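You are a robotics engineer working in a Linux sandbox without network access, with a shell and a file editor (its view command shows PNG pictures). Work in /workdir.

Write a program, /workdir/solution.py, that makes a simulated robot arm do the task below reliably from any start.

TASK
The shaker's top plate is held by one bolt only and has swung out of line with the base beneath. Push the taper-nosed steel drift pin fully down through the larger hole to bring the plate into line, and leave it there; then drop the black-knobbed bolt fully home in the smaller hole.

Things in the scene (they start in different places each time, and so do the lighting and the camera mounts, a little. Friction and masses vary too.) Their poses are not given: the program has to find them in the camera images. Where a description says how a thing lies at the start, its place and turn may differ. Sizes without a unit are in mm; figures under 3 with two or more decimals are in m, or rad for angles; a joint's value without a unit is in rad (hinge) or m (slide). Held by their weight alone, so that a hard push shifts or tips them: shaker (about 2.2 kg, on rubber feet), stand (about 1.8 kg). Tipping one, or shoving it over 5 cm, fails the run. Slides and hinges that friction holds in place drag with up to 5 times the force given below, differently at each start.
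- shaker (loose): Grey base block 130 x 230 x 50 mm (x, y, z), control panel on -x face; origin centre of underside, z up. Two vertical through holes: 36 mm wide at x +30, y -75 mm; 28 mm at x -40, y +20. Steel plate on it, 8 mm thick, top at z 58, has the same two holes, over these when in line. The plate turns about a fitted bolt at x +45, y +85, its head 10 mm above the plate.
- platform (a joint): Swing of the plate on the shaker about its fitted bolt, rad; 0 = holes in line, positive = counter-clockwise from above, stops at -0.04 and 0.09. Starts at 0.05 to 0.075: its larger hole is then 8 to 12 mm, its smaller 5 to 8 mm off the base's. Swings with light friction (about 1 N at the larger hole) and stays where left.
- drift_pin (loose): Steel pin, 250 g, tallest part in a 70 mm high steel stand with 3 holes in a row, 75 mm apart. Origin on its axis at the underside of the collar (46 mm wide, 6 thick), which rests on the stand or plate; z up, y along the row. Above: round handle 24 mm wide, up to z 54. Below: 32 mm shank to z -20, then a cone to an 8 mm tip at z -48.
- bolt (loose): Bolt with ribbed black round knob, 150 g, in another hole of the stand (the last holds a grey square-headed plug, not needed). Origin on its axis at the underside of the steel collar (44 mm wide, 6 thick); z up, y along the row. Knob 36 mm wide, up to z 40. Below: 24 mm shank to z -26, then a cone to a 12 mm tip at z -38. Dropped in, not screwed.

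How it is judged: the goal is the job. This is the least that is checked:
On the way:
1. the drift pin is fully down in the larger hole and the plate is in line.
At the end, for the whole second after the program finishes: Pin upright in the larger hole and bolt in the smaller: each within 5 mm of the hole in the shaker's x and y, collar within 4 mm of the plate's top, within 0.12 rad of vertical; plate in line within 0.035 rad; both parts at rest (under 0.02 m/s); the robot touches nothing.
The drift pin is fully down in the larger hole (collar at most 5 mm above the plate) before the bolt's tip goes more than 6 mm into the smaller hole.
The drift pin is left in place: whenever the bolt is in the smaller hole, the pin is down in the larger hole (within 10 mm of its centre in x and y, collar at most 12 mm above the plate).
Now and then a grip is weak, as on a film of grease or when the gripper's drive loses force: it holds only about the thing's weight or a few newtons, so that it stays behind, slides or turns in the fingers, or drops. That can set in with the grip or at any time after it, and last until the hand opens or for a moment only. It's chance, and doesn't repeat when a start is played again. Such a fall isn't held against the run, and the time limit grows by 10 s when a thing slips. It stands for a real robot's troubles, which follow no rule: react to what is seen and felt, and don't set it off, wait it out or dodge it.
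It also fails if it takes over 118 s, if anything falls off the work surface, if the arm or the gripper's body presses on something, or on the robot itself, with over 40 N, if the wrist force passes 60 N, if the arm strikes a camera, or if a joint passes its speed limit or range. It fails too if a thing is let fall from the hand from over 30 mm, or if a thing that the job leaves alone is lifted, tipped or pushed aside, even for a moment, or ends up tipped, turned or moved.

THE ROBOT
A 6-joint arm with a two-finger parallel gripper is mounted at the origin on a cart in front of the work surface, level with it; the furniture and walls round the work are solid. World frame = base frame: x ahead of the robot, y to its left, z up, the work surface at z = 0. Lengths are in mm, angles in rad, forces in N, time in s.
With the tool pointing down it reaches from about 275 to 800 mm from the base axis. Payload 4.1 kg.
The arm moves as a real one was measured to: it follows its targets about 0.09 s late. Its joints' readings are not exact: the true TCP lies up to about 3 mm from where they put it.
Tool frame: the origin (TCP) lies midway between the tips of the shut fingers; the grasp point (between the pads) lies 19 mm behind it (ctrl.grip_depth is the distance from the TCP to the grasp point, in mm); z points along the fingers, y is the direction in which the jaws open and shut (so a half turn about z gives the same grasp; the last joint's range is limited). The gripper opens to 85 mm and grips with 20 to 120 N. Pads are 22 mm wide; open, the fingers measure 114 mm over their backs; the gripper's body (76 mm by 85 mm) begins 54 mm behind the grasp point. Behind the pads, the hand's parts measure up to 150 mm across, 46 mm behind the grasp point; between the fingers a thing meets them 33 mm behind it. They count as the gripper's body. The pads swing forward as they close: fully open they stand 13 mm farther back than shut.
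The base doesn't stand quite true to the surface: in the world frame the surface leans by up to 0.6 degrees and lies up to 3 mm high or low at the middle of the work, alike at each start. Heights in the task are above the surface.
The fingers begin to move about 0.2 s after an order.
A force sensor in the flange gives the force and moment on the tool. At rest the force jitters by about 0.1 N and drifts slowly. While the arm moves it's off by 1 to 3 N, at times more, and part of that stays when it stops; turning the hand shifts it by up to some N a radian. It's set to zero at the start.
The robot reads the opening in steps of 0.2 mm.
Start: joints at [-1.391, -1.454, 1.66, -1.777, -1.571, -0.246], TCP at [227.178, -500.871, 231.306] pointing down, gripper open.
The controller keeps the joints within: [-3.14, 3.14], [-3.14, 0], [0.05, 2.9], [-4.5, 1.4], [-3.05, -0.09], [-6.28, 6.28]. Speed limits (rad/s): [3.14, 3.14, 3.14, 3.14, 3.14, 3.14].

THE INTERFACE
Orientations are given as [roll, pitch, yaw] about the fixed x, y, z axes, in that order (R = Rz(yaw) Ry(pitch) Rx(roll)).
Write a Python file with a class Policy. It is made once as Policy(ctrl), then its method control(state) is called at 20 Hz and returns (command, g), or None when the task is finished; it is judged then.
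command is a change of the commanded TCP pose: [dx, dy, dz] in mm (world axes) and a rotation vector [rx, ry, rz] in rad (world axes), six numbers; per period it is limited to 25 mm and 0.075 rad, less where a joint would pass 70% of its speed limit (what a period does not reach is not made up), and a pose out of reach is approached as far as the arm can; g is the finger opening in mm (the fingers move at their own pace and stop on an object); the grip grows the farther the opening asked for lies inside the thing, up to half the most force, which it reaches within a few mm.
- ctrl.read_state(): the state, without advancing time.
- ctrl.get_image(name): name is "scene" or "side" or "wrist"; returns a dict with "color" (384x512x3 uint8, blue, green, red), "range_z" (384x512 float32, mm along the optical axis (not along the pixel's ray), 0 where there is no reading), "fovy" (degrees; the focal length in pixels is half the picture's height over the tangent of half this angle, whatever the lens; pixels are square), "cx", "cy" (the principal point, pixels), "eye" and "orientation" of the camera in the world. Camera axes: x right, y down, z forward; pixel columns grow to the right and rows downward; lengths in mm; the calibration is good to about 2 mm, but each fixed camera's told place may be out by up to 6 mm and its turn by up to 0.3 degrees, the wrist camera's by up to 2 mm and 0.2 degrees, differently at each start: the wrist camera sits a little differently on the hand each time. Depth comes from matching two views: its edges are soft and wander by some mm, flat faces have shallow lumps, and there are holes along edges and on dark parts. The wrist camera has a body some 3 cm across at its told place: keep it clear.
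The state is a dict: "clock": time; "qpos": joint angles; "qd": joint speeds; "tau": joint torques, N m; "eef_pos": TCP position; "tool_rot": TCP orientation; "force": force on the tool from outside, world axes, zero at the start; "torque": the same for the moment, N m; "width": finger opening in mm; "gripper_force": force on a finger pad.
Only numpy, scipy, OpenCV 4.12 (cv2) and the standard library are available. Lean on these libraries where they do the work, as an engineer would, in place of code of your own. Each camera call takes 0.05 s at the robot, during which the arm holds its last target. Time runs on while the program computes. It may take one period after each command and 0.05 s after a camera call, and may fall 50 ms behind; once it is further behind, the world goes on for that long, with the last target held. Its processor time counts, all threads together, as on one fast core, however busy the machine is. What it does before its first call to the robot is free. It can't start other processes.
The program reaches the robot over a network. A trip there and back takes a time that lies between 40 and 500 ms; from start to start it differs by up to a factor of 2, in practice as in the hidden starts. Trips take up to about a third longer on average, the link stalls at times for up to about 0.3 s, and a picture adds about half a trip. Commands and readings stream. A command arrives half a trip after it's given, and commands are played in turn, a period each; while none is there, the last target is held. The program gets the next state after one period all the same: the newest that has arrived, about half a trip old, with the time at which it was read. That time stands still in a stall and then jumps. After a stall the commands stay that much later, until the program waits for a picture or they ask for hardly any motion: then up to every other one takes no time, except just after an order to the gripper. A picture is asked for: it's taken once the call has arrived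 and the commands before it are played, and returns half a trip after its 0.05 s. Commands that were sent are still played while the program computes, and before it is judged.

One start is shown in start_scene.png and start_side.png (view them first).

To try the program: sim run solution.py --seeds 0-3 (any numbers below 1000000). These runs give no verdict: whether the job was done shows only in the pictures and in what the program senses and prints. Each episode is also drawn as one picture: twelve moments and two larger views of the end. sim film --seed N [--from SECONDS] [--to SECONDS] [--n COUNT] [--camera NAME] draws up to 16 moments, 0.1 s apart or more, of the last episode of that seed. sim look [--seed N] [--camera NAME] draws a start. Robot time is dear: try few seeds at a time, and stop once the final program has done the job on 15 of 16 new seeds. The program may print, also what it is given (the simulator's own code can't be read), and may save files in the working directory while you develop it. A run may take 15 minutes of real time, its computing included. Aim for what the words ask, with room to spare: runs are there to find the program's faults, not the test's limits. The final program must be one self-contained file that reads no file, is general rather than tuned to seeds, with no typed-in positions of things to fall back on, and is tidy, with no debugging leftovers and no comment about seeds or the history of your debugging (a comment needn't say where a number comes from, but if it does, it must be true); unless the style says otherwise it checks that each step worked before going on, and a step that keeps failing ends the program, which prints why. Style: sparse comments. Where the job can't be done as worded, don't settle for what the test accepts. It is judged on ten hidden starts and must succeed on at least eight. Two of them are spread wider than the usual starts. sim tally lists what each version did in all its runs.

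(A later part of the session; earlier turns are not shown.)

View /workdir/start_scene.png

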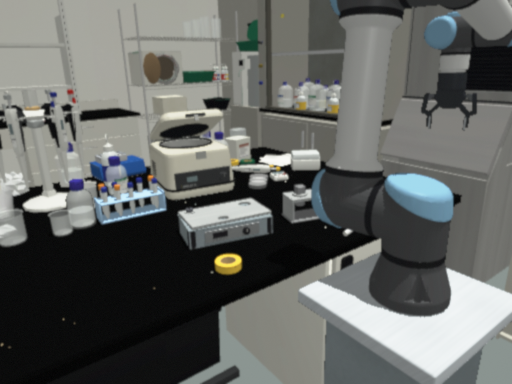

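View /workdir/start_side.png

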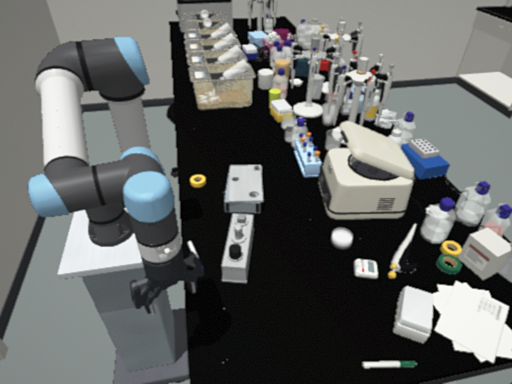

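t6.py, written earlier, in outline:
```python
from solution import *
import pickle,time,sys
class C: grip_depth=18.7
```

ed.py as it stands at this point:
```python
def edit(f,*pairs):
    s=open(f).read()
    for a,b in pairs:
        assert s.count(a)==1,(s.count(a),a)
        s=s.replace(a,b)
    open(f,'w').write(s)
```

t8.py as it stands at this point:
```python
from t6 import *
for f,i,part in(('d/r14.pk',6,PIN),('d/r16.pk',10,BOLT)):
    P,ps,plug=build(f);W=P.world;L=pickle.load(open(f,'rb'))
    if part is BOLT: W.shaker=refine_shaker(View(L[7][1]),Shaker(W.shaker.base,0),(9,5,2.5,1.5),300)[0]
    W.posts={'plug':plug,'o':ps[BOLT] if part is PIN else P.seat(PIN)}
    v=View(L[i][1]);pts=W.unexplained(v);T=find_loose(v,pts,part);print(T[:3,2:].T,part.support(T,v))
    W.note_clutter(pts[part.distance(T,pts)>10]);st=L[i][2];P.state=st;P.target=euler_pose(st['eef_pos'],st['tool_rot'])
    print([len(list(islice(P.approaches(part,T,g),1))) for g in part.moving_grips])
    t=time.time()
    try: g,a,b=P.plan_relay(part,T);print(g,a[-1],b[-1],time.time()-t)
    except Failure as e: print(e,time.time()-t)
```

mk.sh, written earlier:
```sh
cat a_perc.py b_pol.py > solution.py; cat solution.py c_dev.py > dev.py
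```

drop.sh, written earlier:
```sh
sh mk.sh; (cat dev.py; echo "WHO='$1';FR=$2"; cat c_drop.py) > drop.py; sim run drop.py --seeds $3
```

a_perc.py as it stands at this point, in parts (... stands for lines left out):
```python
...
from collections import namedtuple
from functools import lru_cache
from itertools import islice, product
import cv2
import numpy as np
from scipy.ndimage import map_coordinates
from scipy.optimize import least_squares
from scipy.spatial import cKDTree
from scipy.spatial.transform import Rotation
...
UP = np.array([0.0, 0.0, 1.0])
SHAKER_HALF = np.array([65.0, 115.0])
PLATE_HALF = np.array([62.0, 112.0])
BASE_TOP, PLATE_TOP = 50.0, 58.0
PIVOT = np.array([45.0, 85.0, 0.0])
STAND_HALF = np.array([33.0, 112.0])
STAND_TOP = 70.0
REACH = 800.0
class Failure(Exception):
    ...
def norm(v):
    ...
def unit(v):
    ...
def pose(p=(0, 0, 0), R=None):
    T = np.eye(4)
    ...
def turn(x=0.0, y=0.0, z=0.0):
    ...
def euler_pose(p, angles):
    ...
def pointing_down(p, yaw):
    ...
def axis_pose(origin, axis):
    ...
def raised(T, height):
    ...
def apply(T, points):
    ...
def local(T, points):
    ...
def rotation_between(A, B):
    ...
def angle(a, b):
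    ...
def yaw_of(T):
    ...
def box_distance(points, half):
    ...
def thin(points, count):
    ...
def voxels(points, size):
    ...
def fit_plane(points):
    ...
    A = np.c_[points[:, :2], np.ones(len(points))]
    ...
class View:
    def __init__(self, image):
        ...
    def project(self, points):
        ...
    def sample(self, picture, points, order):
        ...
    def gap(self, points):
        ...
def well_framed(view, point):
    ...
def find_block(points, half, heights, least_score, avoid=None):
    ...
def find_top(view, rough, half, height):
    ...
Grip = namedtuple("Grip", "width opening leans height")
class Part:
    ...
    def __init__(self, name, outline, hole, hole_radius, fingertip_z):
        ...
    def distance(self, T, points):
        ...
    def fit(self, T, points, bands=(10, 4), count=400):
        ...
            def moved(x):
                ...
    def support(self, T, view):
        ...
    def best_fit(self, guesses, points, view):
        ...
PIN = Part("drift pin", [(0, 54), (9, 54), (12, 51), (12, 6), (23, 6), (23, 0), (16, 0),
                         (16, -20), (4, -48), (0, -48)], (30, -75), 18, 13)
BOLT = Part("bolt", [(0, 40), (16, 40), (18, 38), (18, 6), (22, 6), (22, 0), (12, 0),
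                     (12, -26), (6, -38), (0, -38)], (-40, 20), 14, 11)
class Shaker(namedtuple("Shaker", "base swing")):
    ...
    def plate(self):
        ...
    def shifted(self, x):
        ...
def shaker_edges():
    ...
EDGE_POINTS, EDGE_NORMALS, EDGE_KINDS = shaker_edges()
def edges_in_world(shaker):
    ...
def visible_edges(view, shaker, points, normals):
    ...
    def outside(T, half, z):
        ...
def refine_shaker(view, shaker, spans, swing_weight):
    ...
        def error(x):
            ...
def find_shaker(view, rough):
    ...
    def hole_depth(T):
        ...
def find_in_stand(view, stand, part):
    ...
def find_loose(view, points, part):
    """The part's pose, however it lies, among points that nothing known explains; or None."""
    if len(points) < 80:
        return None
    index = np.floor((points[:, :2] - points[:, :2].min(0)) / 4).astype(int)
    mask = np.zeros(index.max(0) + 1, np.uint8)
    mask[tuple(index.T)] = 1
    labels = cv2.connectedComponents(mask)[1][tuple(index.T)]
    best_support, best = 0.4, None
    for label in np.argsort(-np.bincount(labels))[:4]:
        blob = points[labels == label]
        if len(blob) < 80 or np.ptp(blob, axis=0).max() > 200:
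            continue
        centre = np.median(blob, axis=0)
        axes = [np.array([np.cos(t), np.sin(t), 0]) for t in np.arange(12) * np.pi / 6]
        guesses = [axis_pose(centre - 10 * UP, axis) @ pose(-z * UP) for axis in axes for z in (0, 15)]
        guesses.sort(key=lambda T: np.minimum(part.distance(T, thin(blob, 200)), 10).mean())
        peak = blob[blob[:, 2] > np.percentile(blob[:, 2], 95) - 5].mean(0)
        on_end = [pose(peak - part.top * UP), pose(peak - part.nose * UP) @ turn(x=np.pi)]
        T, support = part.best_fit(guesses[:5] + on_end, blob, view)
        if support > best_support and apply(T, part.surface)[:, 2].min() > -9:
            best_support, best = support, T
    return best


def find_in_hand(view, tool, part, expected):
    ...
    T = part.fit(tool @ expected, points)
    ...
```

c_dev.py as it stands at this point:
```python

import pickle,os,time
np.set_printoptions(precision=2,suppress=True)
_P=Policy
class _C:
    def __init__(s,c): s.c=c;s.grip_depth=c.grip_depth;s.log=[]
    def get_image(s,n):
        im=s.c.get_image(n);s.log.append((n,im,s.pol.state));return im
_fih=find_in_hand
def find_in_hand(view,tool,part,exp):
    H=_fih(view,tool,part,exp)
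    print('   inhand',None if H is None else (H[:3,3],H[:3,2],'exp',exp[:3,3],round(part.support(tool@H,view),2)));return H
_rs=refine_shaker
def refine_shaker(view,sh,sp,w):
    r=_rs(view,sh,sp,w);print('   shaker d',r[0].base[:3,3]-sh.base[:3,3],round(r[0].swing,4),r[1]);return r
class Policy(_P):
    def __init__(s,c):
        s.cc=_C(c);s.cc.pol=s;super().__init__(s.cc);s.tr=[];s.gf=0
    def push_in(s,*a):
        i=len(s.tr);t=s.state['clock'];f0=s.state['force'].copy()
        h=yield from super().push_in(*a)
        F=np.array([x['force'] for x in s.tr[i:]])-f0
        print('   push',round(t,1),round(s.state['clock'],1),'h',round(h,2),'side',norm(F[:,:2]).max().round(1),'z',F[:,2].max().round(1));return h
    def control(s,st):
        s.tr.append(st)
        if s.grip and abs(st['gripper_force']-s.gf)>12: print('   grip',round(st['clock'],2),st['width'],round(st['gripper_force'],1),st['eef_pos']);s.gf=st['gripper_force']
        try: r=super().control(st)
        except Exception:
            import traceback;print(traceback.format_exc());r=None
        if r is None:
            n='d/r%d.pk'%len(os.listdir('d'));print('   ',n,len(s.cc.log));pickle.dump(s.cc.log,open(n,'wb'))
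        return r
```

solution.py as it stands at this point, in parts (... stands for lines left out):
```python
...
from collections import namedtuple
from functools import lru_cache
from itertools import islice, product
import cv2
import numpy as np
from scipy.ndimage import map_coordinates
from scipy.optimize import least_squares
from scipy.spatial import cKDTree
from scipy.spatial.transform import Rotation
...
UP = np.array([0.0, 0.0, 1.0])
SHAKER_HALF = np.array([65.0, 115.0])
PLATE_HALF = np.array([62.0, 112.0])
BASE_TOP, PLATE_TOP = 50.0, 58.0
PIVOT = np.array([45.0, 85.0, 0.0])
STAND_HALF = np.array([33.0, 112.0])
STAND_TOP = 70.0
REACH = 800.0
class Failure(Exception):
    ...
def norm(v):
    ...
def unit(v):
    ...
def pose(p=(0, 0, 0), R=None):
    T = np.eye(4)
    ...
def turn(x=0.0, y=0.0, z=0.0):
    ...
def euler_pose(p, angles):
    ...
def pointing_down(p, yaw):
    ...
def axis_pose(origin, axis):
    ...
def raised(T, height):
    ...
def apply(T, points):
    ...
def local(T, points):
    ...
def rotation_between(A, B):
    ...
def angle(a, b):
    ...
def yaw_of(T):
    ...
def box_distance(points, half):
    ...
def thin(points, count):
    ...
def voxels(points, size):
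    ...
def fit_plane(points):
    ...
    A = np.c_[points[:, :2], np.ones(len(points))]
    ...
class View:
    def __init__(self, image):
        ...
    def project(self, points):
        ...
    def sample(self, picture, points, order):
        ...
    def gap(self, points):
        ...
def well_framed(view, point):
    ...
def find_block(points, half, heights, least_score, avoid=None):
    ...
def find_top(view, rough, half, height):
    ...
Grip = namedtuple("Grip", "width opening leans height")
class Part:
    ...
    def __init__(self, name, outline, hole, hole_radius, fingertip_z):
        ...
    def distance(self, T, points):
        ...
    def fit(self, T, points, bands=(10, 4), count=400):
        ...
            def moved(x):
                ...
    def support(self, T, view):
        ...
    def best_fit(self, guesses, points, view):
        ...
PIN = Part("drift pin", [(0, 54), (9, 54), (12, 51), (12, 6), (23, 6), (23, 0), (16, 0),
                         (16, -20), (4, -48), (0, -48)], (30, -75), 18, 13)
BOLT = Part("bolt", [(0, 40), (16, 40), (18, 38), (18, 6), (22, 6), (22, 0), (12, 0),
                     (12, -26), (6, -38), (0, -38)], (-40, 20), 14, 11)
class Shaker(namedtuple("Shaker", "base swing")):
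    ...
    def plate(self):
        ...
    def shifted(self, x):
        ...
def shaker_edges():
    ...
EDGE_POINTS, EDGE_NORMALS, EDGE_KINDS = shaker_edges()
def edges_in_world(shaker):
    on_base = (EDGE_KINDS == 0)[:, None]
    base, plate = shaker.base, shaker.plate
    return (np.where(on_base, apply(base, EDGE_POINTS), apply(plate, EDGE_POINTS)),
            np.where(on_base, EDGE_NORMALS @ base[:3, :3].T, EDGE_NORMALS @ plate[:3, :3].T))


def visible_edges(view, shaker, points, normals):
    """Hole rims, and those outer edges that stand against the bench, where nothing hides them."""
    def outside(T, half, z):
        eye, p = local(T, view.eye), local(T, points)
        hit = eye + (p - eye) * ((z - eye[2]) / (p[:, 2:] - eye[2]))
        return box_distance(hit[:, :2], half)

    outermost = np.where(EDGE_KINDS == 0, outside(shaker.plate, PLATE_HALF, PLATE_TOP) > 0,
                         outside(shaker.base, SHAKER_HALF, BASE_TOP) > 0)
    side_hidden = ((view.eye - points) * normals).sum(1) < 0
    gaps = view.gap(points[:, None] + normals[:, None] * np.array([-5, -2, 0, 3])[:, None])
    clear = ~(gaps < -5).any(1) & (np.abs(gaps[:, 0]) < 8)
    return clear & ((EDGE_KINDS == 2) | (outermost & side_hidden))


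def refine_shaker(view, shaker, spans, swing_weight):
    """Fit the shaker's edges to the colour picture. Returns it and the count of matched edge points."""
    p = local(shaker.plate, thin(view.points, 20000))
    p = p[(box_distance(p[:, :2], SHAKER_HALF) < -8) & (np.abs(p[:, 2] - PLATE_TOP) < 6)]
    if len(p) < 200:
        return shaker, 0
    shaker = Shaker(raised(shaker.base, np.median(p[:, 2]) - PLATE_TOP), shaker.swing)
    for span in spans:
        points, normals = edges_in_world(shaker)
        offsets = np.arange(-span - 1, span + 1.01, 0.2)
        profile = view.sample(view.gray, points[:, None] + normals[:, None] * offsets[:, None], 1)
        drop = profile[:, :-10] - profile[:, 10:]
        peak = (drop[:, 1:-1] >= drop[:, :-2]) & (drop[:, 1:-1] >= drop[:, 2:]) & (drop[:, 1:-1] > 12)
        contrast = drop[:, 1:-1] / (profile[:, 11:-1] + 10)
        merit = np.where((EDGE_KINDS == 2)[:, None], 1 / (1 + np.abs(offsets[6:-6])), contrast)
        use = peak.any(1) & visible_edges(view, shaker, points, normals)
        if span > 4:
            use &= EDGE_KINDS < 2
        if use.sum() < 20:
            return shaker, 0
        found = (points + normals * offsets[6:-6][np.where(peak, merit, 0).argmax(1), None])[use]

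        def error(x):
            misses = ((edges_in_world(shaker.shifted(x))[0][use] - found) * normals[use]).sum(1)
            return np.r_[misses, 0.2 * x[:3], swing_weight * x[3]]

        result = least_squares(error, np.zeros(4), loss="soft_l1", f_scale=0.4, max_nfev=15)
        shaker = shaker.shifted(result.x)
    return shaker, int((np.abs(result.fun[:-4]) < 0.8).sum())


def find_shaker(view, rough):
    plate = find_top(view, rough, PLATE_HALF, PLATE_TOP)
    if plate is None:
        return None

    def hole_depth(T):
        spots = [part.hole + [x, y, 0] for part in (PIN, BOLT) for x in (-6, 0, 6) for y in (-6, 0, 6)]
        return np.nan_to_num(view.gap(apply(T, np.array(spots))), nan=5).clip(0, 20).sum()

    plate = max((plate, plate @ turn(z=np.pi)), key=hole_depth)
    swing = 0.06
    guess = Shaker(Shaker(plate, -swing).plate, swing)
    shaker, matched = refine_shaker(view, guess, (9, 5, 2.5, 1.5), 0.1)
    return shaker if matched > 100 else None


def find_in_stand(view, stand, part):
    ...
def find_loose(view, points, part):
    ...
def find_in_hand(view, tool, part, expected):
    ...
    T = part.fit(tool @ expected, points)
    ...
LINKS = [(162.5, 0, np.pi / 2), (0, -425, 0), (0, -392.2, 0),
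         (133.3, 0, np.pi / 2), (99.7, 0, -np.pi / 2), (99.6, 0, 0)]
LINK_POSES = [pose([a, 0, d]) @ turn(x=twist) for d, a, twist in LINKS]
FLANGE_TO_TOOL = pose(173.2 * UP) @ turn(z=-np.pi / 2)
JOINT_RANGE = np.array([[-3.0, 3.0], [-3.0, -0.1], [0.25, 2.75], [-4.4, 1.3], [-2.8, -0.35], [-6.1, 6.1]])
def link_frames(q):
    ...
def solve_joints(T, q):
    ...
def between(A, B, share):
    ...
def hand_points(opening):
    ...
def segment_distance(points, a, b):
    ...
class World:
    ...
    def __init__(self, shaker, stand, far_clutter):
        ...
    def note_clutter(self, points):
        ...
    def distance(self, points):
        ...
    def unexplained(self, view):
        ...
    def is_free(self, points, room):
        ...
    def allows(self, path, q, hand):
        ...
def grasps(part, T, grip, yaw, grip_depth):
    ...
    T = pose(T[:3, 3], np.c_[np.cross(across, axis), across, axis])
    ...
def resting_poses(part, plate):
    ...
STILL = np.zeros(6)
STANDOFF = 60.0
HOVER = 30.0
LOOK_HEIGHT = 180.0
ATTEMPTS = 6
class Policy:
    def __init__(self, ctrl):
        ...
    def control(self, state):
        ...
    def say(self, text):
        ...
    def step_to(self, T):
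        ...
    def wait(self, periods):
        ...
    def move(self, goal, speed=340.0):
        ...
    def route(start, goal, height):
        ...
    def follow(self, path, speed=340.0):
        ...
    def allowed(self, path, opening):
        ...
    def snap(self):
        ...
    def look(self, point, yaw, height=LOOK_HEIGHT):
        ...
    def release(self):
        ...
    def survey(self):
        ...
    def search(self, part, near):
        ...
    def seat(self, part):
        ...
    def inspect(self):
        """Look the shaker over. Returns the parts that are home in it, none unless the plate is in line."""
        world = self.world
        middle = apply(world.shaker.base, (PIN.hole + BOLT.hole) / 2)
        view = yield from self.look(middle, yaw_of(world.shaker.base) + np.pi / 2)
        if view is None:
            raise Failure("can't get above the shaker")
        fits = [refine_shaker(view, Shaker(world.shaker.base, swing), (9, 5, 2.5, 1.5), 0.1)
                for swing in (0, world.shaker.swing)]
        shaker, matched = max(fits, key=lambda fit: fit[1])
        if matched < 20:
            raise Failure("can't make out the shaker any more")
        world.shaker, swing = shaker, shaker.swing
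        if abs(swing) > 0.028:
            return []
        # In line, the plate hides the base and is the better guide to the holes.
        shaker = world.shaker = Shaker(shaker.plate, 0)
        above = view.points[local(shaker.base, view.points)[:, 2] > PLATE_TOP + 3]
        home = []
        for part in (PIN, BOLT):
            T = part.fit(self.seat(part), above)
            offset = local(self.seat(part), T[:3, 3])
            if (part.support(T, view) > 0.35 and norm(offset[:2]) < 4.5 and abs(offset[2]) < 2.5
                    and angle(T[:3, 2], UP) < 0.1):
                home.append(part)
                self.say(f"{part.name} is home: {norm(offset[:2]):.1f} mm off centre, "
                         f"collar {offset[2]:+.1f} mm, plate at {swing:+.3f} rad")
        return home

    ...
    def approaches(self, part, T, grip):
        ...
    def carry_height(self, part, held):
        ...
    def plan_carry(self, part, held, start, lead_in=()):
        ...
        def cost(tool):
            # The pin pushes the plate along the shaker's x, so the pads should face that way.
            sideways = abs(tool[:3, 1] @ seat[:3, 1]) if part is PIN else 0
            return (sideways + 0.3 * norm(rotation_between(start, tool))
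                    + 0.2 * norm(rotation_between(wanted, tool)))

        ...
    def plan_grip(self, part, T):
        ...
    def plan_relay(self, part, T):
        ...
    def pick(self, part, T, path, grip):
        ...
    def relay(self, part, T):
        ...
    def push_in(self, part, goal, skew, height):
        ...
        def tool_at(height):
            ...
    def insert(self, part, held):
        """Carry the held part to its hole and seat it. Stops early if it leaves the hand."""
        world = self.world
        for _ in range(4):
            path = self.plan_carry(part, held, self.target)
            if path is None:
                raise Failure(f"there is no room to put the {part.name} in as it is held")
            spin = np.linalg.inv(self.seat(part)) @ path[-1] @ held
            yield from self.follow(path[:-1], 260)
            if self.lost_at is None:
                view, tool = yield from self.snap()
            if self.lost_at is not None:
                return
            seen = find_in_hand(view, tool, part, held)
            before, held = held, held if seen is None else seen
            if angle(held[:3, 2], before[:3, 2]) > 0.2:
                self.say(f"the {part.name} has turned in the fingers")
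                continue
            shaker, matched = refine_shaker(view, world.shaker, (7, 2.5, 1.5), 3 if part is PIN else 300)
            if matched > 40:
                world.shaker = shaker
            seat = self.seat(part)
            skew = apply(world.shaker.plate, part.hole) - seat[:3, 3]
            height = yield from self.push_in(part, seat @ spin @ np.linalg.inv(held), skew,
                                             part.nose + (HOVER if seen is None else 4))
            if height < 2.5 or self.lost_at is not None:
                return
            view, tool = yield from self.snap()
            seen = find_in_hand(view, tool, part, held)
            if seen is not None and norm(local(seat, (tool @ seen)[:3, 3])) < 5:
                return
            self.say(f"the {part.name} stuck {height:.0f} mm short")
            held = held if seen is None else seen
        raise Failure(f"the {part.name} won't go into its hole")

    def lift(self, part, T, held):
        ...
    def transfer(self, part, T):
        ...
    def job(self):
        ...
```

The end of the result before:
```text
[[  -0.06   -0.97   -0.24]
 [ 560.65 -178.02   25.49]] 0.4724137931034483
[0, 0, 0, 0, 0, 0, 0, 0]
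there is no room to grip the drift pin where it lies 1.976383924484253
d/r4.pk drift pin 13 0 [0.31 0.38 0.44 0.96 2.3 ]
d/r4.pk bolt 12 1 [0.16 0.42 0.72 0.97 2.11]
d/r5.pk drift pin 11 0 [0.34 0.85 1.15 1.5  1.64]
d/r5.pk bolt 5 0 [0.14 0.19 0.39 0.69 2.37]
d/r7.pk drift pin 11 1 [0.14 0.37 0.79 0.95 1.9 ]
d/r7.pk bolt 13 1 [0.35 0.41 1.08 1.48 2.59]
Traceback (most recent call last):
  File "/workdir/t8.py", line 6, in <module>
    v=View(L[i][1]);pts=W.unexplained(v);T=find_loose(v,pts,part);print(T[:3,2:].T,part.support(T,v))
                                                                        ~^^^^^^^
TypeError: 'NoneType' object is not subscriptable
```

```bash
cd /workdir; cat > t9.py <<'E'
from t6 import *
of=Part.best_fit
def bf(s,g,p,v):
    r=of(s,g,p,v);print('  best',len(p),r[0][:3,3],r[0][:3,2],r[1],[round(s.support(s.fit(T,p,(16,6),120),v),2) for T in g]);return r
Part.best_fit=bf
for f,i,part in(('d/r14.pk',6,PIN),('d/r16.pk',10,BOLT)):
    P,ps,plug=build(f);W=P.world;L=pickle.load(open(f,'rb'))
    if part is BOLT: W.shaker=refine_shaker(View(L[7][1]),Shaker(W.shaker.base,0),(9,5,2.5,1.5),300)[0]
    W.posts={'plug':plug,'o':ps[BOLT] if part is PIN else P.seat(PIN)}
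    v=View(L[i][1]);pts=W.unexplained(v);T=find_loose(v,pts,part)
    if T is None: continue
    print(local(W.shaker.base,T[:3,3]),local(W.shaker.plate,T[:3,3]));cl=pts[part.distance(T,pts)>10];W.note_clutter(cl);print((norm(cl-T[:3,3])<70).sum())
    for g in part.moving_grips:
        hp,room=hand_points(g.opening);r=[]
        for G in grasps(part,T,g,1.57,18.7):
            p=apply(G,hp);a=W.distance(p)-room;b=W.clutter.query(p,distance_upper_bound=25)[0]-room;r.append((min(a.min(),b.min()),a.min(),b.min(),*hp[a.argmin()]))
        print(g,np.array(max(r)))
E
python3 t9.py
```

```text
  best 3840 [ 761.06 -201.19   -8.49] [0.01 0.03 1.  ] 0.19305019305019305 [np.float64(-0.08), np.float64(-0.31), np.float64(-0.24), np.float64(-0.29), np.float64(-0.23), np.float64(0.2), np.float64(0.13)]
  best 1889 [ 792.88 -304.39  -29.07] [ 0.14 -0.12  0.98] 0.1910828025477707 [np.float64(-0.2), np.float64(-0.09), np.float64(-0.05), np.float64(0.01), np.float64(0.09), np.float64(0.19), np.float64(0.06)]
  best 1669 [ 560.65 -178.02   25.49] [-0.06 -0.97 -0.24] 0.4724137931034483 [np.float64(-0.41), np.float64(0.43), np.float64(-0.87), np.float64(-0.79), np.float64(-0.82), np.float64(0.42), np.float64(-0.06)]
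  best 1501 [ 293.49 -200.5    -6.97] [-0.31 -0.89 -0.33] 0.18900343642611683 [np.float64(0.09), np.float64(0.15), np.float64(-0.01), np.float64(0.01), np.float64(0.02), np.float64(0.06), np.float64(0.16)]
[94.28 64.27 22.32] [93.09 61.63 22.32]
1
Grip(width=np.float64(46.0), opening=np.float64(66.0), leans=(60, 75, 90, 105, 120, 135), height=3) [-11.76 -11.76  11.33  11.   -42.33  -1.  ]
Grip(width=np.float64(24.0), opening=np.float64(44.0), leans=(75, 90, 105), height=np.float64(39.0)) [ -9.46  -9.46    inf  11.   -36.    -1.  ]
Grip(width=np.float64(32.0), opening=np.float64(52.0), leans=(90, 105), height=-15) [ -6.59  -6.59   1.04  11.   -40.    -1.  ]
Grip(width=np.float64(32.0), opening=np.float64(52.0), leans=(135, 150), height=-22) [ -7.57  -7.57   0.83 -11.   -40.    -1.  ]
Grip(width=np.float64(46.0), opening=np.float64(57.0), leans=(60, 75, 90, 105, 120, 135), height=3) [-11.88 -11.88   9.22  11.   -42.5   -1.  ]
Grip(width=np.float64(24.0), opening=np.float64(35.0), leans=(75, 90, 105), height=np.float64(39.0)) [-7.04 -7.04   inf 11.   31.5  -1.  ]
Grip(width=np.float64(32.0), opening=np.float64(43.0), leans=(90, 105), height=-15) [ -3.47  -3.47   1.02  11.   -35.5   -1.  ]
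Grip(width=np.float64(32.0), opening=np.float64(43.0), leans=(135, 150), height=-22) [ -4.45  -4.45   0.81 -11.   -35.5   -1.  ]
  best 769 [ 294.02 -197.71   -3.26] [ 0.19 -0.95 -0.23] -0.15248226950354613 [np.float64(-0.29), np.float64(-0.24), np.float64(-0.01), np.float64(-0.03), np.float64(-0.24), np.float64(-0.16), np.float64(0.1)]
  best 761 [510.83 -97.69  41.29] [ 0.01  0.02 -1.  ] 0.3805970149253731 [np.float64(-0.53), np.float64(-0.28), np.float64(-0.56), np.float64(-0.53), np.float64(-0.74), np.float64(-0.6), np.float64(0.38)]
  best 142 [ 741.38 -190.35    0.14] [ 0.92 -0.27  0.28] 0.21505376344086022 [np.float64(-0.4), np.float64(0.16), np.float64(0.2), np.float64(-1.32), np.float64(-0.4), np.float64(0.11), np.float64(0.07)]
```

```bash
cd /workdir; python3 - <<'E'
from ed import edit
edit('a_perc.py',("best_support, best = 0.4, None","best_support, best = 0.32, None"))
E
sh mk.sh; OMP_NUM_THREADS=1 python3 t8.py | tail -12; sh drop.sh bolt 0.1 22; sh drop.sh 'drift pin' 0.03 24
```

```text
[0, 0, 0, 0, 0, 0, 0, 0]
there is no room to grip the drift pin where it lies 1.8180263042449951
[[  0.01   0.02  -1.  ]
 [510.83 -97.69  41.29]] 0.3805970149253731
[0, 0, 0, 1, 0, 0, 0, 1]
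Grip(width=np.float64(24.0), opening=np.float64(44.0), leans=(135, 150), height=-22) [[  0.18   0.98   0.12 512.82]
 [  0.83  -0.22   0.51 -88.71]
 [  0.52   0.01  -0.85  47.33]
 [  0.     0.     0.     1.  ]] [[   0.48    0.58   -0.65  532.1 ]
 [   0.38   -0.81   -0.45 -162.94]
 [  -0.79   -0.03   -0.61   85.86]
 [   0.      0.      0.      1.  ]] 0.8579411506652832
seed 22: ran (87.53 s, 1.9 s of it while the program computed)
  peaks (forces smoothed over 0.04 s; joint_speed as a share of its limit): {'wrist_N': 18.87, 'joint_speed': 0.39}
  printed:
       shaker d [1.26 0.08 0.04] 0.0657 245
      4.0 s  plate is 0.066 rad out of line
       grip 11.69 22.610000000000003 58.7 [520.61 124.01  84.29]
       grip 11.96 22.950000000000003 46.6 [520.59 124.01  84.29]
       inhand (array([ 0.37, -1.06, 13.51]), array([-0.01,  0.  , -1.  ]), 'exp', array([ 0.,  0., 13.]), np.float64(0.55))
       inhand (array([ 0.54, -0.54, 13.62]), array([-0.02, -0.01, -1.  ]), 'exp', array([ 0.37, -1.06, 13.51]), np.float64(0.58))
       shaker d [-1.25 -1.38 -0.13] 0.0628 163
       push 18.1 30.2 h -3.54 side 3.9 z 6.5
       shaker d [0.04 0.48 0.18] -0.0031 79
       shaker d [-0.35  0.86  0.17] 0.0043 116
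     33.2 s  drift pin is home: 0.8 mm off centre, collar -0.5 mm, plate at +0.004 rad
       grip 38.05 34.34 59.2 [504.17  51.61  82.05]
       grip 38.27 34.68 39.1 [504.14  51.61  82.02]
       inhand (array([ 0.01, -0.55, 11.44]), array([-0.  ,  0.01, -1.  ]), 'exp', array([ 0.,  0., 11.]), np.float64(0.47))
       grip 41.61 39.95 0.0 [497.97 -20.9  188.33]
     42.1 s  the bolt slipped out of the hand
     44.8 s  found the bolt, 2.96 rad from upright
     44.8 s  laying the bolt on the plate for a better grip
       grip 50.23 22.44 48.2 [492.12 -81.45  49.8 ]
       grip 50.56 22.78 32.5 [492.14 -81.47  49.85]
       grip 53.12 22.1 62.5 [ 514.7  -127.96  178.76]
       push 54.4 57.4 h 1.62 side 4.4 z 18.4
     61.6 s  found the bolt, 1.70 rad from upright
       inhand (array([19.89, -0.58,  7.97]), array([-0.71, -0.  , -0.71]), 'exp', array([19.78,  0.  ,  6.78]), np.float64(0.68))
       inhand (array([19.98, -0.39,  7.91]), array([-0.7 , -0.01, -0.71]), 'exp', array([19.89, -0.58,  7.97]), np.float64(0.66))
       shaker d [-0.6   0.79 -0.29] -0.0 76
       push 72.9 81.7 h -0.33 side 2.8 z 11.2
       shaker d [ 0.25 -0.77  0.33] 0.0075 83
       shaker d [ 0.25 -0.77  0.33] 0.0075 83
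     85.8 s  drift pin is home: 0.4 mm off centre, collar -0.4 mm, plate at +0.008 rad
     85.8 s  bolt is home: 1.6 mm off centre, collar -0.2 mm, plate at +0.008 rad
     85.8 s  done
        d/r18.pk 17
seed 22 drawn, picture: /workdir/pics/film_19_22.png
1 run
seed 24: ran (81.23 s, 2.46 s of it while the program computed)
  peaks (forces smoothed over 0.04 s; joint_speed as a share of its limit): {'wrist_N': 18.19, 'joint_speed': 0.46}
  printed:
       shaker d [0.78 0.56 0.02] 0.0747 254
      4.0 s  plate is 0.075 rad out of line
       grip 12.05 22.610000000000003 58.8 [617.77 159.98  84.78]
       inhand (array([ 0.32, -2.7 , 13.57]), array([-0.01,  0.  , -1.  ]), 'exp', array([-0.,  0., 13.]), np.float64(0.54))
       grip 15.32 23.970000000000002 4.2 [611.11 132.03 200.77]
     17.5 s  the drift pin slipped out of the hand
     23.4 s  found the drift pin, 1.23 rad from upright
     28.9 s  missed the drift pin
     31.7 s  found the drift pin, 1.24 rad from upright
       grip 36.43 22.44 59.2 [633.76 -75.65  22.68]
       inhand (array([17.72, -1.74, 12.22]), array([-0.57, -0.02, -0.82]), 'exp', array([17.18, -0.  , 11.54]), np.float64(0.77))
       inhand (array([17.95, -1.86, 12.05]), array([-0.58, -0.01, -0.82]), 'exp', array([17.72, -1.74, 12.22]), np.float64(0.73))
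       shaker d [-6.04 -2.07 -0.88] 0.0739 124
       push 43.9 53.8 h -0.58 side 6.4 z 11.3
       shaker d [0.34 1.27 0.9 ] 0.0 93
       shaker d [0.   0.   0.86] 0.0739 0
     57.7 s  drift pin is home: 0.5 mm off centre, collar -0.0 mm, plate at +0.000 rad
       inhand (array([-0.19, -2.44, 11.54]), array([ 0.  ,  0.01, -1.  ]), 'exp', array([ 0.,  0., 11.]), np.float64(0.48))
       inhand (array([-0.48, -2.01, 11.5 ]), array([ 0.01,  0.  , -1.  ]), 'exp', array([-0.19, -2.44, 11.54]), np.float64(0.43))
       shaker d [ 0.   0.  -0.2] 0 0
       push 68.2 76.4 h -0.53 side 3.5 z 11.2
       shaker d [0.18 0.39 0.  ] 0.0059 76
       shaker d [0.18 0.39 0.  ] 0.0059 76
     79.6 s  drift pin is home: 1.0 mm off centre, collar -0.1 mm, plate at +0.006 rad
     79.6 s  bolt is home: 2.3 mm off centre, collar -0.0 mm, plate at +0.006 rad
     79.6 s  done
        d/r19.pk 18
seed 24 drawn, picture: /workdir/pics/film_20_24.png
1 run
```

```bash
cd /workdir; cat > t10.py <<'E'
from t6 import *
L=pickle.load(open('d/r19.pk','rb'));P,_,_=build('d/r19.pk')
sh=refine_shaker(View(L[13][1]),Shaker(P.world.shaker.base,0),(9,5,2.5,1.5),300)[0]
v=View(L[16][1]);Pt,N=edges_in_world(sh);vis=visible_edges(v,sh,Pt,N);print([vis[EDGE_KINDS==k].sum() for k in range(3)])
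im=cv2.resize(L[16][1]['color'],None,fx=2,fy=2)
for q,k in zip(v.project(Pt),vis): cv2.circle(im,tuple(int(a) for a in q*2+1),1,(0,0,255) if k else(255,0,0),-1)
cv2.imwrite('m.png',im)
E
python3 t10.py
```

View /workdir/m.png

```text
[np.int64(0), np.int64(2), np.int64(27)]
```

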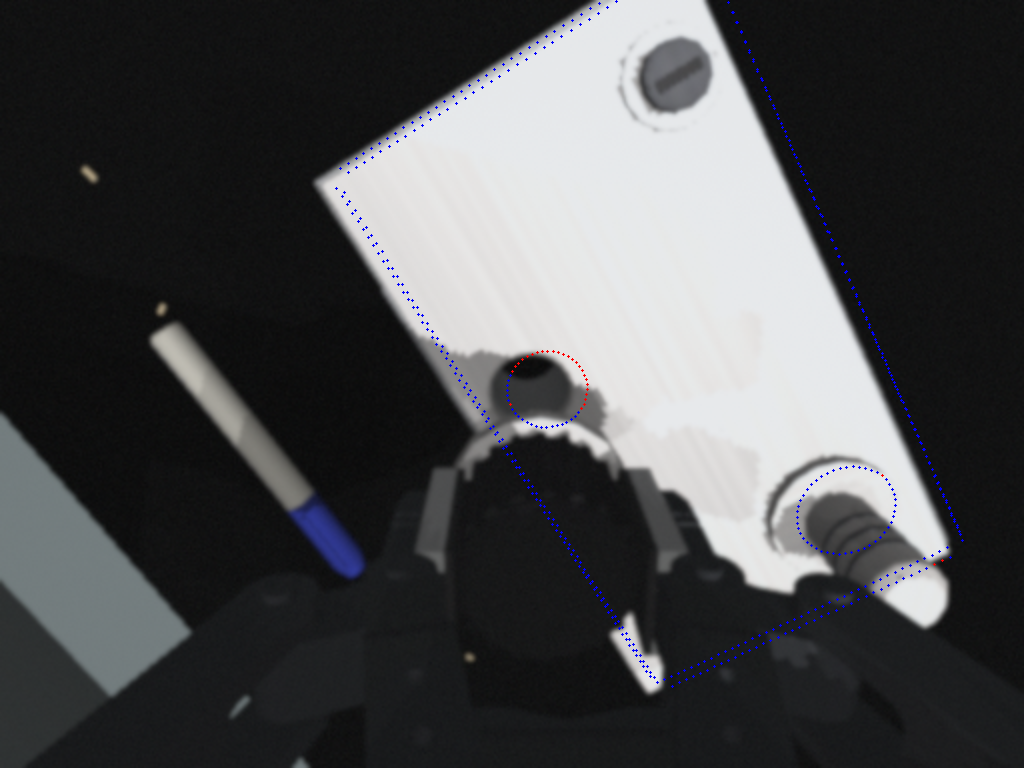

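```bash
cd /workdir; python3 - <<'E'
from ed import edit
edit('a_perc.py',("def visible_edges(view, shaker, points, normals):","def visible_edges(view, shaker, points, normals, span):"),
("np.array([-5, -2, 0, 3])","np.array([-span - 3, -2, 0, 3])"),
("visible_edges(view, shaker, points, normals)\n","visible_edges(view, shaker, points, normals, span)\n"),
("def refine_shaker(view, shaker, spans, swing_weight):","def refine_shaker(view, shaker, swing_weight):"),
("for span in spans:","for span in (9, 5, 2.5, 1.5):"),
("guess, (9, 5, 2.5, 1.5), 0.1","guess, 0.1"))
edit('b_pol.py',("(7, 2.5, 1.5), ",""),
("""swing), (9, 5, 2.5, 1.5), 0.1)
                for""","swing), 0.1) for"),
("0.3 * norm(rotation_between(start, tool))","0.2 * norm(rotation_between(start, tool))"),
("0.2 * norm(rotation_between(wanted, tool))","0.3 * norm(rotation_between(wanted, tool))"))
edit('c_dev.py',("(view,sh,sp,w):","(view,sh,w):"),("_rs(view,sh,sp,w)","_rs(view,sh,w)"))
E
sh mk.sh; cat > t11.py <<'E'
from t6 import *
for f,i,j in((19,13,16),(13,7,10),(12,7,10),(11,7,10),(4,7,10)):
    L=pickle.load(open(f'd/r{f}.pk','rb'));P,_,_=build(f'd/r{f}.pk');s0=P.world.shaker
    sh,m=max((refine_shaker(View(L[i][1]),Shaker(s0.base,w),.1) for w in(0,s0.swing)),key=lambda x:x[1])
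    s2,m2=refine_shaker(View(L[j][1]),Shaker(sh.plate,0),300);print(f,s0.swing,sh.swing,m,s2.base[:3,3]-sh.plate[:3,3],m2)
E
python3 t11.py; awk 'length>112' solution.py; sed -n '1,/the job/p' solution.py | sed -n '215,520p'
```

```bash
cd /workdir; sim run solution.py --seeds 100-107 | grep -v drawn
```

```text
19 0.07477871927640521 0.001455420425868472 81 [ 0.    0.   -0.16] 0
13 0.07575636336822364 -0.01093306141016123 102 [ 1.13 -0.29 -0.05] 81
12 0.06097239844074475 0.005867678612312716 107 [ 0.38 -0.    0.29] 100
11 0.05482142963770575 -0.006382366927908938 89 [ 0.56  0.36 -0.42] 106
4 0.06875336886537013 0.004921609756852696 116 [ 1.02  0.44 -0.42] 57
        self.fingertip_z = fingertip_z
        self.top, self.nose = self.outline[0, 1], -self.outline[-1, 1]
        head, collar, shank = 2 * self.outline[[2, 4, 6], 0]
        self.grip = Grip(head, head + 20, (0, 20, 35, 45, 55, 65), None)
        places = ((collar, (60, 75, 90, 105, 120, 135), 3), (head, (75, 90, 105), self.top - 15),
                  (shank, (90, 105), -15), (shank, (135, 150), -22))
        self.moving_grips = [Grip(width, width + room, leans, height)
                             for room in (20, 11) for width, leans, height in places]
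        self.steps = np.diff(self.outline, axis=0)
        self.facing = np.c_[-self.steps[:, 1], self.steps[:, 0]] / norm(self.steps)[:, None]
        surface, normals = [], []
        for start, step, (nr, nz) in zip(self.outline, self.steps, self.facing):
            count = int(np.ceil(norm(step) / 4))
            for r, z in start + np.outer((np.arange(count) + 0.5) / count, step):
                for t in np.linspace(0, 2 * np.pi, int(1.5 * r) + 2, endpoint=False):
                    surface.append([r * np.cos(t), r * np.sin(t), z])
                    normals.append([nr * np.cos(t), nr * np.sin(t), nz])
        self.surface, self.normals = np.array(surface), np.array(normals)

    def distance(self, T, points):
        p = local(T, points)
        d = np.c_[norm(p[:, :2]), p[:, 2]][:, None] - self.outline[:-1]
        along = np.clip((d * self.steps).sum(-1) / (self.steps ** 2).sum(-1), 0, 1)
        return norm(d - along[..., None] * self.steps).min(axis=1)

    def fit(self, T, points, bands=(10, 4), count=400):
        points = points[norm(points - T[:3, 3]) < 85]
        for band in bands:
            near = thin(points, 8 * count)
            near = thin(near[self.distance(T, near) < band], count)
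            if len(near) < 30:
                break

            def moved(x):
                return T @ pose(x[:3]) @ turn(x[3] / 40, x[4] / 40)

            T = moved(least_squares(lambda x: self.distance(moved(x), near), np.zeros(5),
                                    loss="cauchy", f_scale=band / 5, max_nfev=10, ftol=1e-3).x)
        return T

    def support(self, T, view):
        """Share of the near side that the depth confirms, less twice the share seen through."""
        points = apply(T, self.surface)
        rays = view.eye - points
        facing = (self.normals @ T[:3, :3].T * rays).sum(1) > 0.3 * norm(rays)
        gap = view.gap(points[facing])
        return np.mean(np.abs(gap) < 3.5) - 2 * np.mean(gap > 8)

    def best_fit(self, guesses, points, view):
        fits = [self.fit(T, points, (16, 6), 120) for T in guesses]
        T = self.fit(max(fits, key=lambda T: self.support(T, view)), points, (4, 3))
        return T, self.support(T, view)


PIN = Part("drift pin", [(0, 54), (9, 54), (12, 51), (12, 6), (23, 6), (23, 0), (16, 0),
                         (16, -20), (4, -48), (0, -48)], (30, -75), 18, 13)
BOLT = Part("bolt", [(0, 40), (16, 40), (18, 38), (18, 6), (22, 6), (22, 0), (12, 0),
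                     (12, -26), (6, -38), (0, -38)], (-40, 20), 14, 11)


class Shaker(namedtuple("Shaker", "base swing")):
    @property
    def plate(self):
        return self.base @ pose(PIVOT) @ turn(z=self.swing) @ pose(-PIVOT)

    def shifted(self, x):
        return Shaker(self.base @ pose([x[0], x[1], 0]) @ turn(z=x[2] / 100), self.swing + x[3] / 100)


def shaker_edges():
    """Points, normals towards the darker side, and kinds: 0 base, 1 plate, 2 hole in the plate."""
    rows = []
    for kind, (half, z) in enumerate(((SHAKER_HALF, BASE_TOP), (PLATE_HALF, PLATE_TOP))):
        for n in np.array([[1, 0], [-1, 0], [0, 1], [0, -1]]):
            along = np.abs(n[::-1])
            for s in np.arange(4 - half @ along, half @ along - 3, 3):
                rows.append([*(n * half + s * along), z, *n, 0, kind])
    for part in (PIN, BOLT):
        for t in np.linspace(0, 2 * np.pi, 48, endpoint=False):
            n = np.array([np.cos(t), np.sin(t), 0])
            rows.append([*(part.hole + part.hole_radius * n), *-n, 2])
    rows = np.array(rows)
    bleed = 0.4  # bright faces look a little larger than they are
    return rows[:, :3] + bleed * rows[:, 3:6], rows[:, 3:6], rows[:, 6]


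EDGE_POINTS, EDGE_NORMALS, EDGE_KINDS = shaker_edges()


def edges_in_world(shaker):
    on_base = (EDGE_KINDS == 0)[:, None]
    base, plate = shaker.base, shaker.plate
    return (np.where(on_base, apply(base, EDGE_POINTS), apply(plate, EDGE_POINTS)),
            np.where(on_base, EDGE_NORMALS @ base[:3, :3].T, EDGE_NORMALS @ plate[:3, :3].T))


def visible_edges(view, shaker, points, normals, span):
    """Hole rims, and those outer edges that stand against the bench, where nothing hides them."""
    def outside(T, half, z):
        eye, p = local(T, view.eye), local(T, points)
        hit = eye + (p - eye) * ((z - eye[2]) / (p[:, 2:] - eye[2]))
        return box_distance(hit[:, :2], half)

    outermost = np.where(EDGE_KINDS == 0, outside(shaker.plate, PLATE_HALF, PLATE_TOP) > 0,
                         outside(shaker.base, SHAKER_HALF, BASE_TOP) > 0)
    side_hidden = ((view.eye - points) * normals).sum(1) < 0
    gaps = view.gap(points[:, None] + normals[:, None] * np.array([-span - 3, -2, 0, 3])[:, None])
    clear = ~(gaps < -5).any(1) & (np.abs(gaps[:, 0]) < 8)
    return clear & ((EDGE_KINDS == 2) | (outermost & side_hidden))


def refine_shaker(view, shaker, swing_weight):
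    """Fit the shaker's edges to the colour picture. Returns it and the count of matched edge points."""
    p = local(shaker.plate, thin(view.points, 20000))
    p = p[(box_distance(p[:, :2], SHAKER_HALF) < -8) & (np.abs(p[:, 2] - PLATE_TOP) < 6)]
    if len(p) < 200:
        return shaker, 0
    shaker = Shaker(raised(shaker.base, np.median(p[:, 2]) - PLATE_TOP), shaker.swing)
    for span in (9, 5, 2.5, 1.5):
        points, normals = edges_in_world(shaker)
        offsets = np.arange(-span - 1, span + 1.01, 0.2)
        profile = view.sample(view.gray, points[:, None] + normals[:, None] * offsets[:, None], 1)
        drop = profile[:, :-10] - profile[:, 10:]
        peak = (drop[:, 1:-1] >= drop[:, :-2]) & (drop[:, 1:-1] >= drop[:, 2:]) & (drop[:, 1:-1] > 12)
        contrast = drop[:, 1:-1] / (profile[:, 11:-1] + 10)
        merit = np.where((EDGE_KINDS == 2)[:, None], 1 / (1 + np.abs(offsets[6:-6])), contrast)
        use = peak.any(1) & visible_edges(view, shaker, points, normals, span)
        if span > 4:
            use &= EDGE_KINDS < 2
        if use.sum() < 20:
            return shaker, 0
        found = (points + normals * offsets[6:-6][np.where(peak, merit, 0).argmax(1), None])[use]

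        def error(x):
            misses = ((edges_in_world(shaker.shifted(x))[0][use] - found) * normals[use]).sum(1)
            return np.r_[misses, 0.2 * x[:3], swing_weight * x[3]]

        result = least_squares(error, np.zeros(4), loss="soft_l1", f_scale=0.4, max_nfev=15)
        shaker = shaker.shifted(result.x)
    return shaker, int((np.abs(result.fun[:-4]) < 0.8).sum())


def find_shaker(view, rough):
    plate = find_top(view, rough, PLATE_HALF, PLATE_TOP)
    if plate is None:
        return None

    def hole_depth(T):
        spots = [part.hole + [x, y, 0] for part in (PIN, BOLT) for x in (-6, 0, 6) for y in (-6, 0, 6)]
        return np.nan_to_num(view.gap(apply(T, np.array(spots))), nan=5).clip(0, 20).sum()

    plate = max((plate, plate @ turn(z=np.pi)), key=hole_depth)
    swing = 0.06
    guess = Shaker(Shaker(plate, -swing).plate, swing)
    shaker, matched = refine_shaker(view, guess, 0.1)
    return shaker if matched > 100 else None


def find_in_stand(view, stand, part):
    """The part's pose if one of the heads above the stand is its own, else None."""
    p = local(stand, view.points) - STAND_TOP * UP
    steel = np.percentile(view.shade[np.abs(p[:, 2]) < 3], 80)
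    for slot in (-75, 0, 75):
        head = (norm(p[:, :2] - [0, slot]) < 28) & (p[:, 2] > 15) & (p[:, 2] < 70)
        if head.sum() < 150:
            continue
        top = np.percentile(p[head, 2], 90)
        head &= p[:, 2] > top - 4
        if abs(top - part.top) < 6 and (part is PIN or np.median(view.shade[head]) < steel / 2):
            seat = stand @ pose([*p[head, :2].mean(0), STAND_TOP])
            return part.fit(seat, view.points[p[:, 2] > 3])
    return None


def find_loose(view, points, part):
    """The part's pose, however it lies, among points that nothing known explains; or None."""
    if len(points) < 80:
        return None
    index = np.floor((points[:, :2] - points[:, :2].min(0)) / 4).astype(int)
    mask = np.zeros(index.max(0) + 1, np.uint8)
    mask[tuple(index.T)] = 1
    labels = cv2.connectedComponents(mask)[1][tuple(index.T)]
    best_support, best = 0.32, None
    for label in np.argsort(-np.bincount(labels))[:4]:
        blob = points[labels == label]
        if len(blob) < 80 or np.ptp(blob, axis=0).max() > 200:
            continue
        centre = np.median(blob, axis=0)
        axes = [np.array([np.cos(t), np.sin(t), 0]) for t in np.arange(12) * np.pi / 6]
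        guesses = [axis_pose(centre - 10 * UP, axis) @ pose(-z * UP) for axis in axes for z in (0, 15)]
        guesses.sort(key=lambda T: np.minimum(part.distance(T, thin(blob, 200)), 10).mean())
        peak = blob[blob[:, 2] > np.percentile(blob[:, 2], 95) - 5].mean(0)
        on_end = [pose(peak - part.top * UP), pose(peak - part.nose * UP) @ turn(x=np.pi)]
        T, support = part.best_fit(guesses[:5] + on_end, blob, view)
        if support > best_support and apply(T, part.surface)[:, 2].min() > -9:
            best_support, best = support, T
    return best


def find_in_hand(view, tool, part, expected):
    """The held part's pose in the tool frame, or None."""
    p = local(tool, view.points)
    beside_pads = (np.abs(p[:, 1]) < part.grip.width / 2 - 3) | (np.abs(p[:, 0]) > 15) | (p[:, 2] > 4)
    points = view.points[beside_pads & (p[:, 2] > -50) & (np.abs(p[:, 1]) < 24)]
    points = points[points[:, 2] > apply(tool @ expected, part.surface)[:, 2].min() - 8]
    T = part.fit(tool @ expected, points)
    support = part.support(T, view)
    if support < 0.4:
        pads = pose(-12 * UP)
        guesses = [tool @ pads @ turn(y=tilt) @ np.linalg.inv(pads) @ expected @ pose(-slide * UP)
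                   for tilt in (0, -0.4, 0.4, -0.85, 0.85) for slide in (0, 12, 24)]
        T, support = part.best_fit(guesses + [T], points, view)
    return np.linalg.inv(tool) @ T if support > 0.25 else None


# ---------------------------------------------------------------- arm and clearance

LINKS = [(162.5, 0, np.pi / 2), (0, -425, 0), (0, -392.2, 0),
         (133.3, 0, np.pi / 2), (99.7, 0, -np.pi / 2), (99.6, 0, 0)]
LINK_POSES = [pose([a, 0, d]) @ turn(x=twist) for d, a, twist in LINKS]
FLANGE_TO_TOOL = pose(173.2 * UP) @ turn(z=-np.pi / 2)
JOINT_RANGE = np.array([[-3.0, 3.0], [-3.0, -0.1], [0.25, 2.75], [-4.4, 1.3], [-2.8, -0.35], [-6.1, 6.1]])


def link_frames(q):
    frames = [turn(z=np.pi)]
    for value, link in zip(q, LINK_POSES):
        frames.append(frames[-1] @ turn(z=value) @ link)
    return np.array(frames)


def solve_joints(T, q):
    for _ in range(12):
        frames = link_frames(q)
        tool = frames[-1] @ FLANGE_TO_TOOL
        error = np.r_[T[:3, 3] - tool[:3, 3], 300 * rotation_between(tool, T)]
        if norm(error) < 2:
            return q if ((q > JOINT_RANGE[:, 0]) & (q < JOINT_RANGE[:, 1])).all() else None
        axes = frames[:6, :3, 2]
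        jacobian = np.r_[np.cross(axes, tool[:3, 3] - frames[:6, :3, 3]).T, 300 * axes.T]
        q = q + np.clip(np.linalg.lstsq(jacobian, error, rcond=None)[0], -0.5, 0.5)
    return None


def between(A, B, share):
    return pose(A[:3, 3] + share * (B[:3, 3] - A[:3, 3]),
                turn(*share * rotation_between(A, B))[:3, :3] @ A[:3, :3])


@lru_cache
def hand_points(opening):
    """Points that fill the hand in the tool frame, and the room each should be given."""
    side = opening / 2
    boxes = [((0, 0, -123), (40, 44, 50), 14, 8), ((60, -10, -148), (38, 22, 22), 14, 10),
             ((0, 0, -250), (50, 50, 75), 25, 20)]
    for s in (-1, 1):
        boxes += [((0, s * (side + 7), -22), (11, 7, 21), 7, 2),
                  ((0, s * (side + 12), -80), (19, 22, 32), 12, 5)]
    rows = []
    for centre, half, step, room in boxes:
        grid = np.meshgrid(*[np.linspace(c - h, c + h, int(2 * h / step) + 2) for c, h in zip(centre, half)])
        rows.append(np.stack([*grid, np.full_like(grid[0], room)], axis=-1).reshape(-1, 4))
    rows = np.vstack(rows)
    return rows[:, :3], rows[:, 3]


def segment_distance(points, a, b):
    along = np.clip((points - a) @ (b - a) / ((b - a) @ (b - a)), 0, 1)
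    return norm(points - a - np.outer(along, b - a))


class World:
    """What is known to be in the hand's way."""

    def __init__(self, shaker, stand, far_clutter):
        self.shaker, self.stand = shaker, stand
        self.far_clutter = far_clutter
        self.posts = {}
        self.note_clutter(np.empty((0, 3)))

    def note_clutter(self, points):
        self.clutter = cKDTree(np.vstack([self.far_clutter, voxels(points, 4)]))

    def distance(self, points):
        base = local(self.shaker.base, points)
        plate, stand = local(self.shaker.plate, points), local(self.stand, points)
        gaps = [base[:, 2],
                box_distance(base - [-3, 0, 25], [SHAKER_HALF[0] + 3, SHAKER_HALF[1], 25]),
                box_distance(plate - (PLATE_TOP - 4) * UP, [*PLATE_HALF, 4]),
                box_distance(plate - PIVOT - (PLATE_TOP + 5) * UP, [11, 11, 5]),
                box_distance(stand - STAND_TOP / 2 * UP, [*STAND_HALF, STAND_TOP / 2])]
        for seat in self.posts.values():
            p = local(seat, points)
            gaps.append(box_distance(np.c_[norm(p[:, :2]), p[:, 2]], [23, PIN.top]))
        return np.min(gaps, axis=0)

    def unexplained(self, view):
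        points = view.off_edges
        points = points[(points[:, 2] > 3) & (points[:, 2] < 150)]
        return points[self.distance(points) > 5]

    def is_free(self, points, room):
        return ((self.distance(points) > room).all()
                and (self.clutter.query(points, distance_upper_bound=np.max(room) + 1)[0] > room).all())

    def allows(self, path, q, hand):
```

```text
seed 100: ran (64.56 s, 0.83 s of it while the program computed)
  peaks (forces smoothed over 0.04 s; joint_speed as a share of its limit): {'wrist_N': 14.43, 'joint_speed': 0.35}
  printed:
      6.2 s  plate is 0.057 rad out of line
     35.2 s  drift pin is home: 0.3 mm off centre, collar -0.0 mm, plate at +0.014 rad
     62.8 s  drift pin is home: 2.2 mm off centre, collar -0.3 mm, plate at -0.005 rad
     62.8 s  bolt is home: 0.8 mm off centre, collar -0.0 mm, plate at -0.005 rad
     62.8 s  done
seed 101: ran (50.0 s, 0.97 s of it while the program computed)
  peaks (forces smoothed over 0.04 s; joint_speed as a share of its limit): {'wrist_N': 16.83, 'joint_speed': 0.37}
  printed:
      4.0 s  plate is 0.055 rad out of line
     27.8 s  drift pin is home: 0.7 mm off centre, collar -0.2 mm, plate at +0.022 rad
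     48.5 s  drift pin is home: 0.7 mm off centre, collar -0.1 mm, plate at +0.007 rad
     48.5 s  bolt is home: 1.1 mm off centre, collar -0.4 mm, plate at +0.007 rad
     48.5 s  done
seed 102: ran (61.88 s, 1.72 s of it while the program computed)
  peaks (forces smoothed over 0.04 s; joint_speed as a share of its limit): {'wrist_N': 19.41, 'joint_speed': 0.37}
  printed:
      7.4 s  plate is 0.067 rad out of line
     35.7 s  drift pin is home: 0.4 mm off centre, collar -0.1 mm, plate at +0.006 rad
     60.2 s  drift pin is home: 0.4 mm off centre, collar -0.1 mm, plate at +0.007 rad
     60.2 s  bolt is home: 0.9 mm off centre, collar -0.3 mm, plate at +0.007 rad
     60.2 s  done
seed 103: ran (4.28 s, 0.94 s of it while the program computed)
  peaks (forces smoothed over 0.04 s; joint_speed as a share of its limit): {'wrist_N': 0.03, 'joint_speed': 0.0}
  printed:
    Stopped: the fixed cameras don't show the shaker and the stand
seed 104: ran (57.34 s, 0.89 s of it while the program computed)
  peaks (forces smoothed over 0.04 s; joint_speed as a share of its limit): {'wrist_N': 14.68, 'joint_speed': 0.33}
  printed:
      6.1 s  plate is 0.071 rad out of line
     32.5 s  drift pin is home: 0.7 mm off centre, collar -0.2 mm, plate at +0.003 rad
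     55.7 s  drift pin is home: 0.7 mm off centre, collar -0.2 mm, plate at +0.003 rad
     55.7 s  bolt is home: 0.4 mm off centre, collar -0.1 mm, plate at +0.003 rad
     55.7 s  done
seed 105: ran (54.68 s, 1.3 s of it while the program computed)
  peaks (forces smoothed over 0.04 s; joint_speed as a share of its limit): {'wrist_N': 20.86, 'joint_speed': 0.35}
  printed:
      5.6 s  plate is 0.059 rad out of line
     30.9 s  drift pin is home: 1.0 mm off centre, collar -0.1 mm, plate at +0.006 rad
     53.1 s  drift pin is home: 1.0 mm off centre, collar +0.2 mm, plate at +0.005 rad
     53.1 s  bolt is home: 0.7 mm off centre, collar -0.1 mm, plate at +0.005 rad
     53.1 s  done
seed 106: ran (51.6 s, 0.84 s of it while the program computed)
  peaks (forces smoothed over 0.04 s; joint_speed as a share of its limit): {'wrist_N': 14.05, 'joint_speed': 0.41}
  printed:
      4.1 s  plate is 0.062 rad out of line
     28.8 s  drift pin is home: 0.2 mm off centre, collar +0.1 mm, plate at +0.005 rad
     50.0 s  drift pin is home: 0.6 mm off centre, collar -0.0 mm, plate at +0.002 rad
     50.0 s  bolt is home: 0.6 mm off centre, collar -0.0 mm, plate at +0.002 rad
     50.0 s  done
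seed 107: ran (49.2 s, 0.68 s of it while the program computed)
  peaks (forces smoothed over 0.04 s; joint_speed as a share of its limit): {'wrist_N': 19.68, 'joint_speed': 0.34}
  printed:
      5.0 s  plate is 0.051 rad out of line
     27.8 s  drift pin is home: 0.5 mm off centre, collar -0.4 mm, plate at +0.007 rad
     47.6 s  drift pin is home: 0.5 mm off centre, collar -0.3 mm, plate at +0.004 rad
     47.6 s  bolt is home: 0.8 mm off centre, collar -0.2 mm, plate at +0.004 rad
     47.6 s  done
8 run
```

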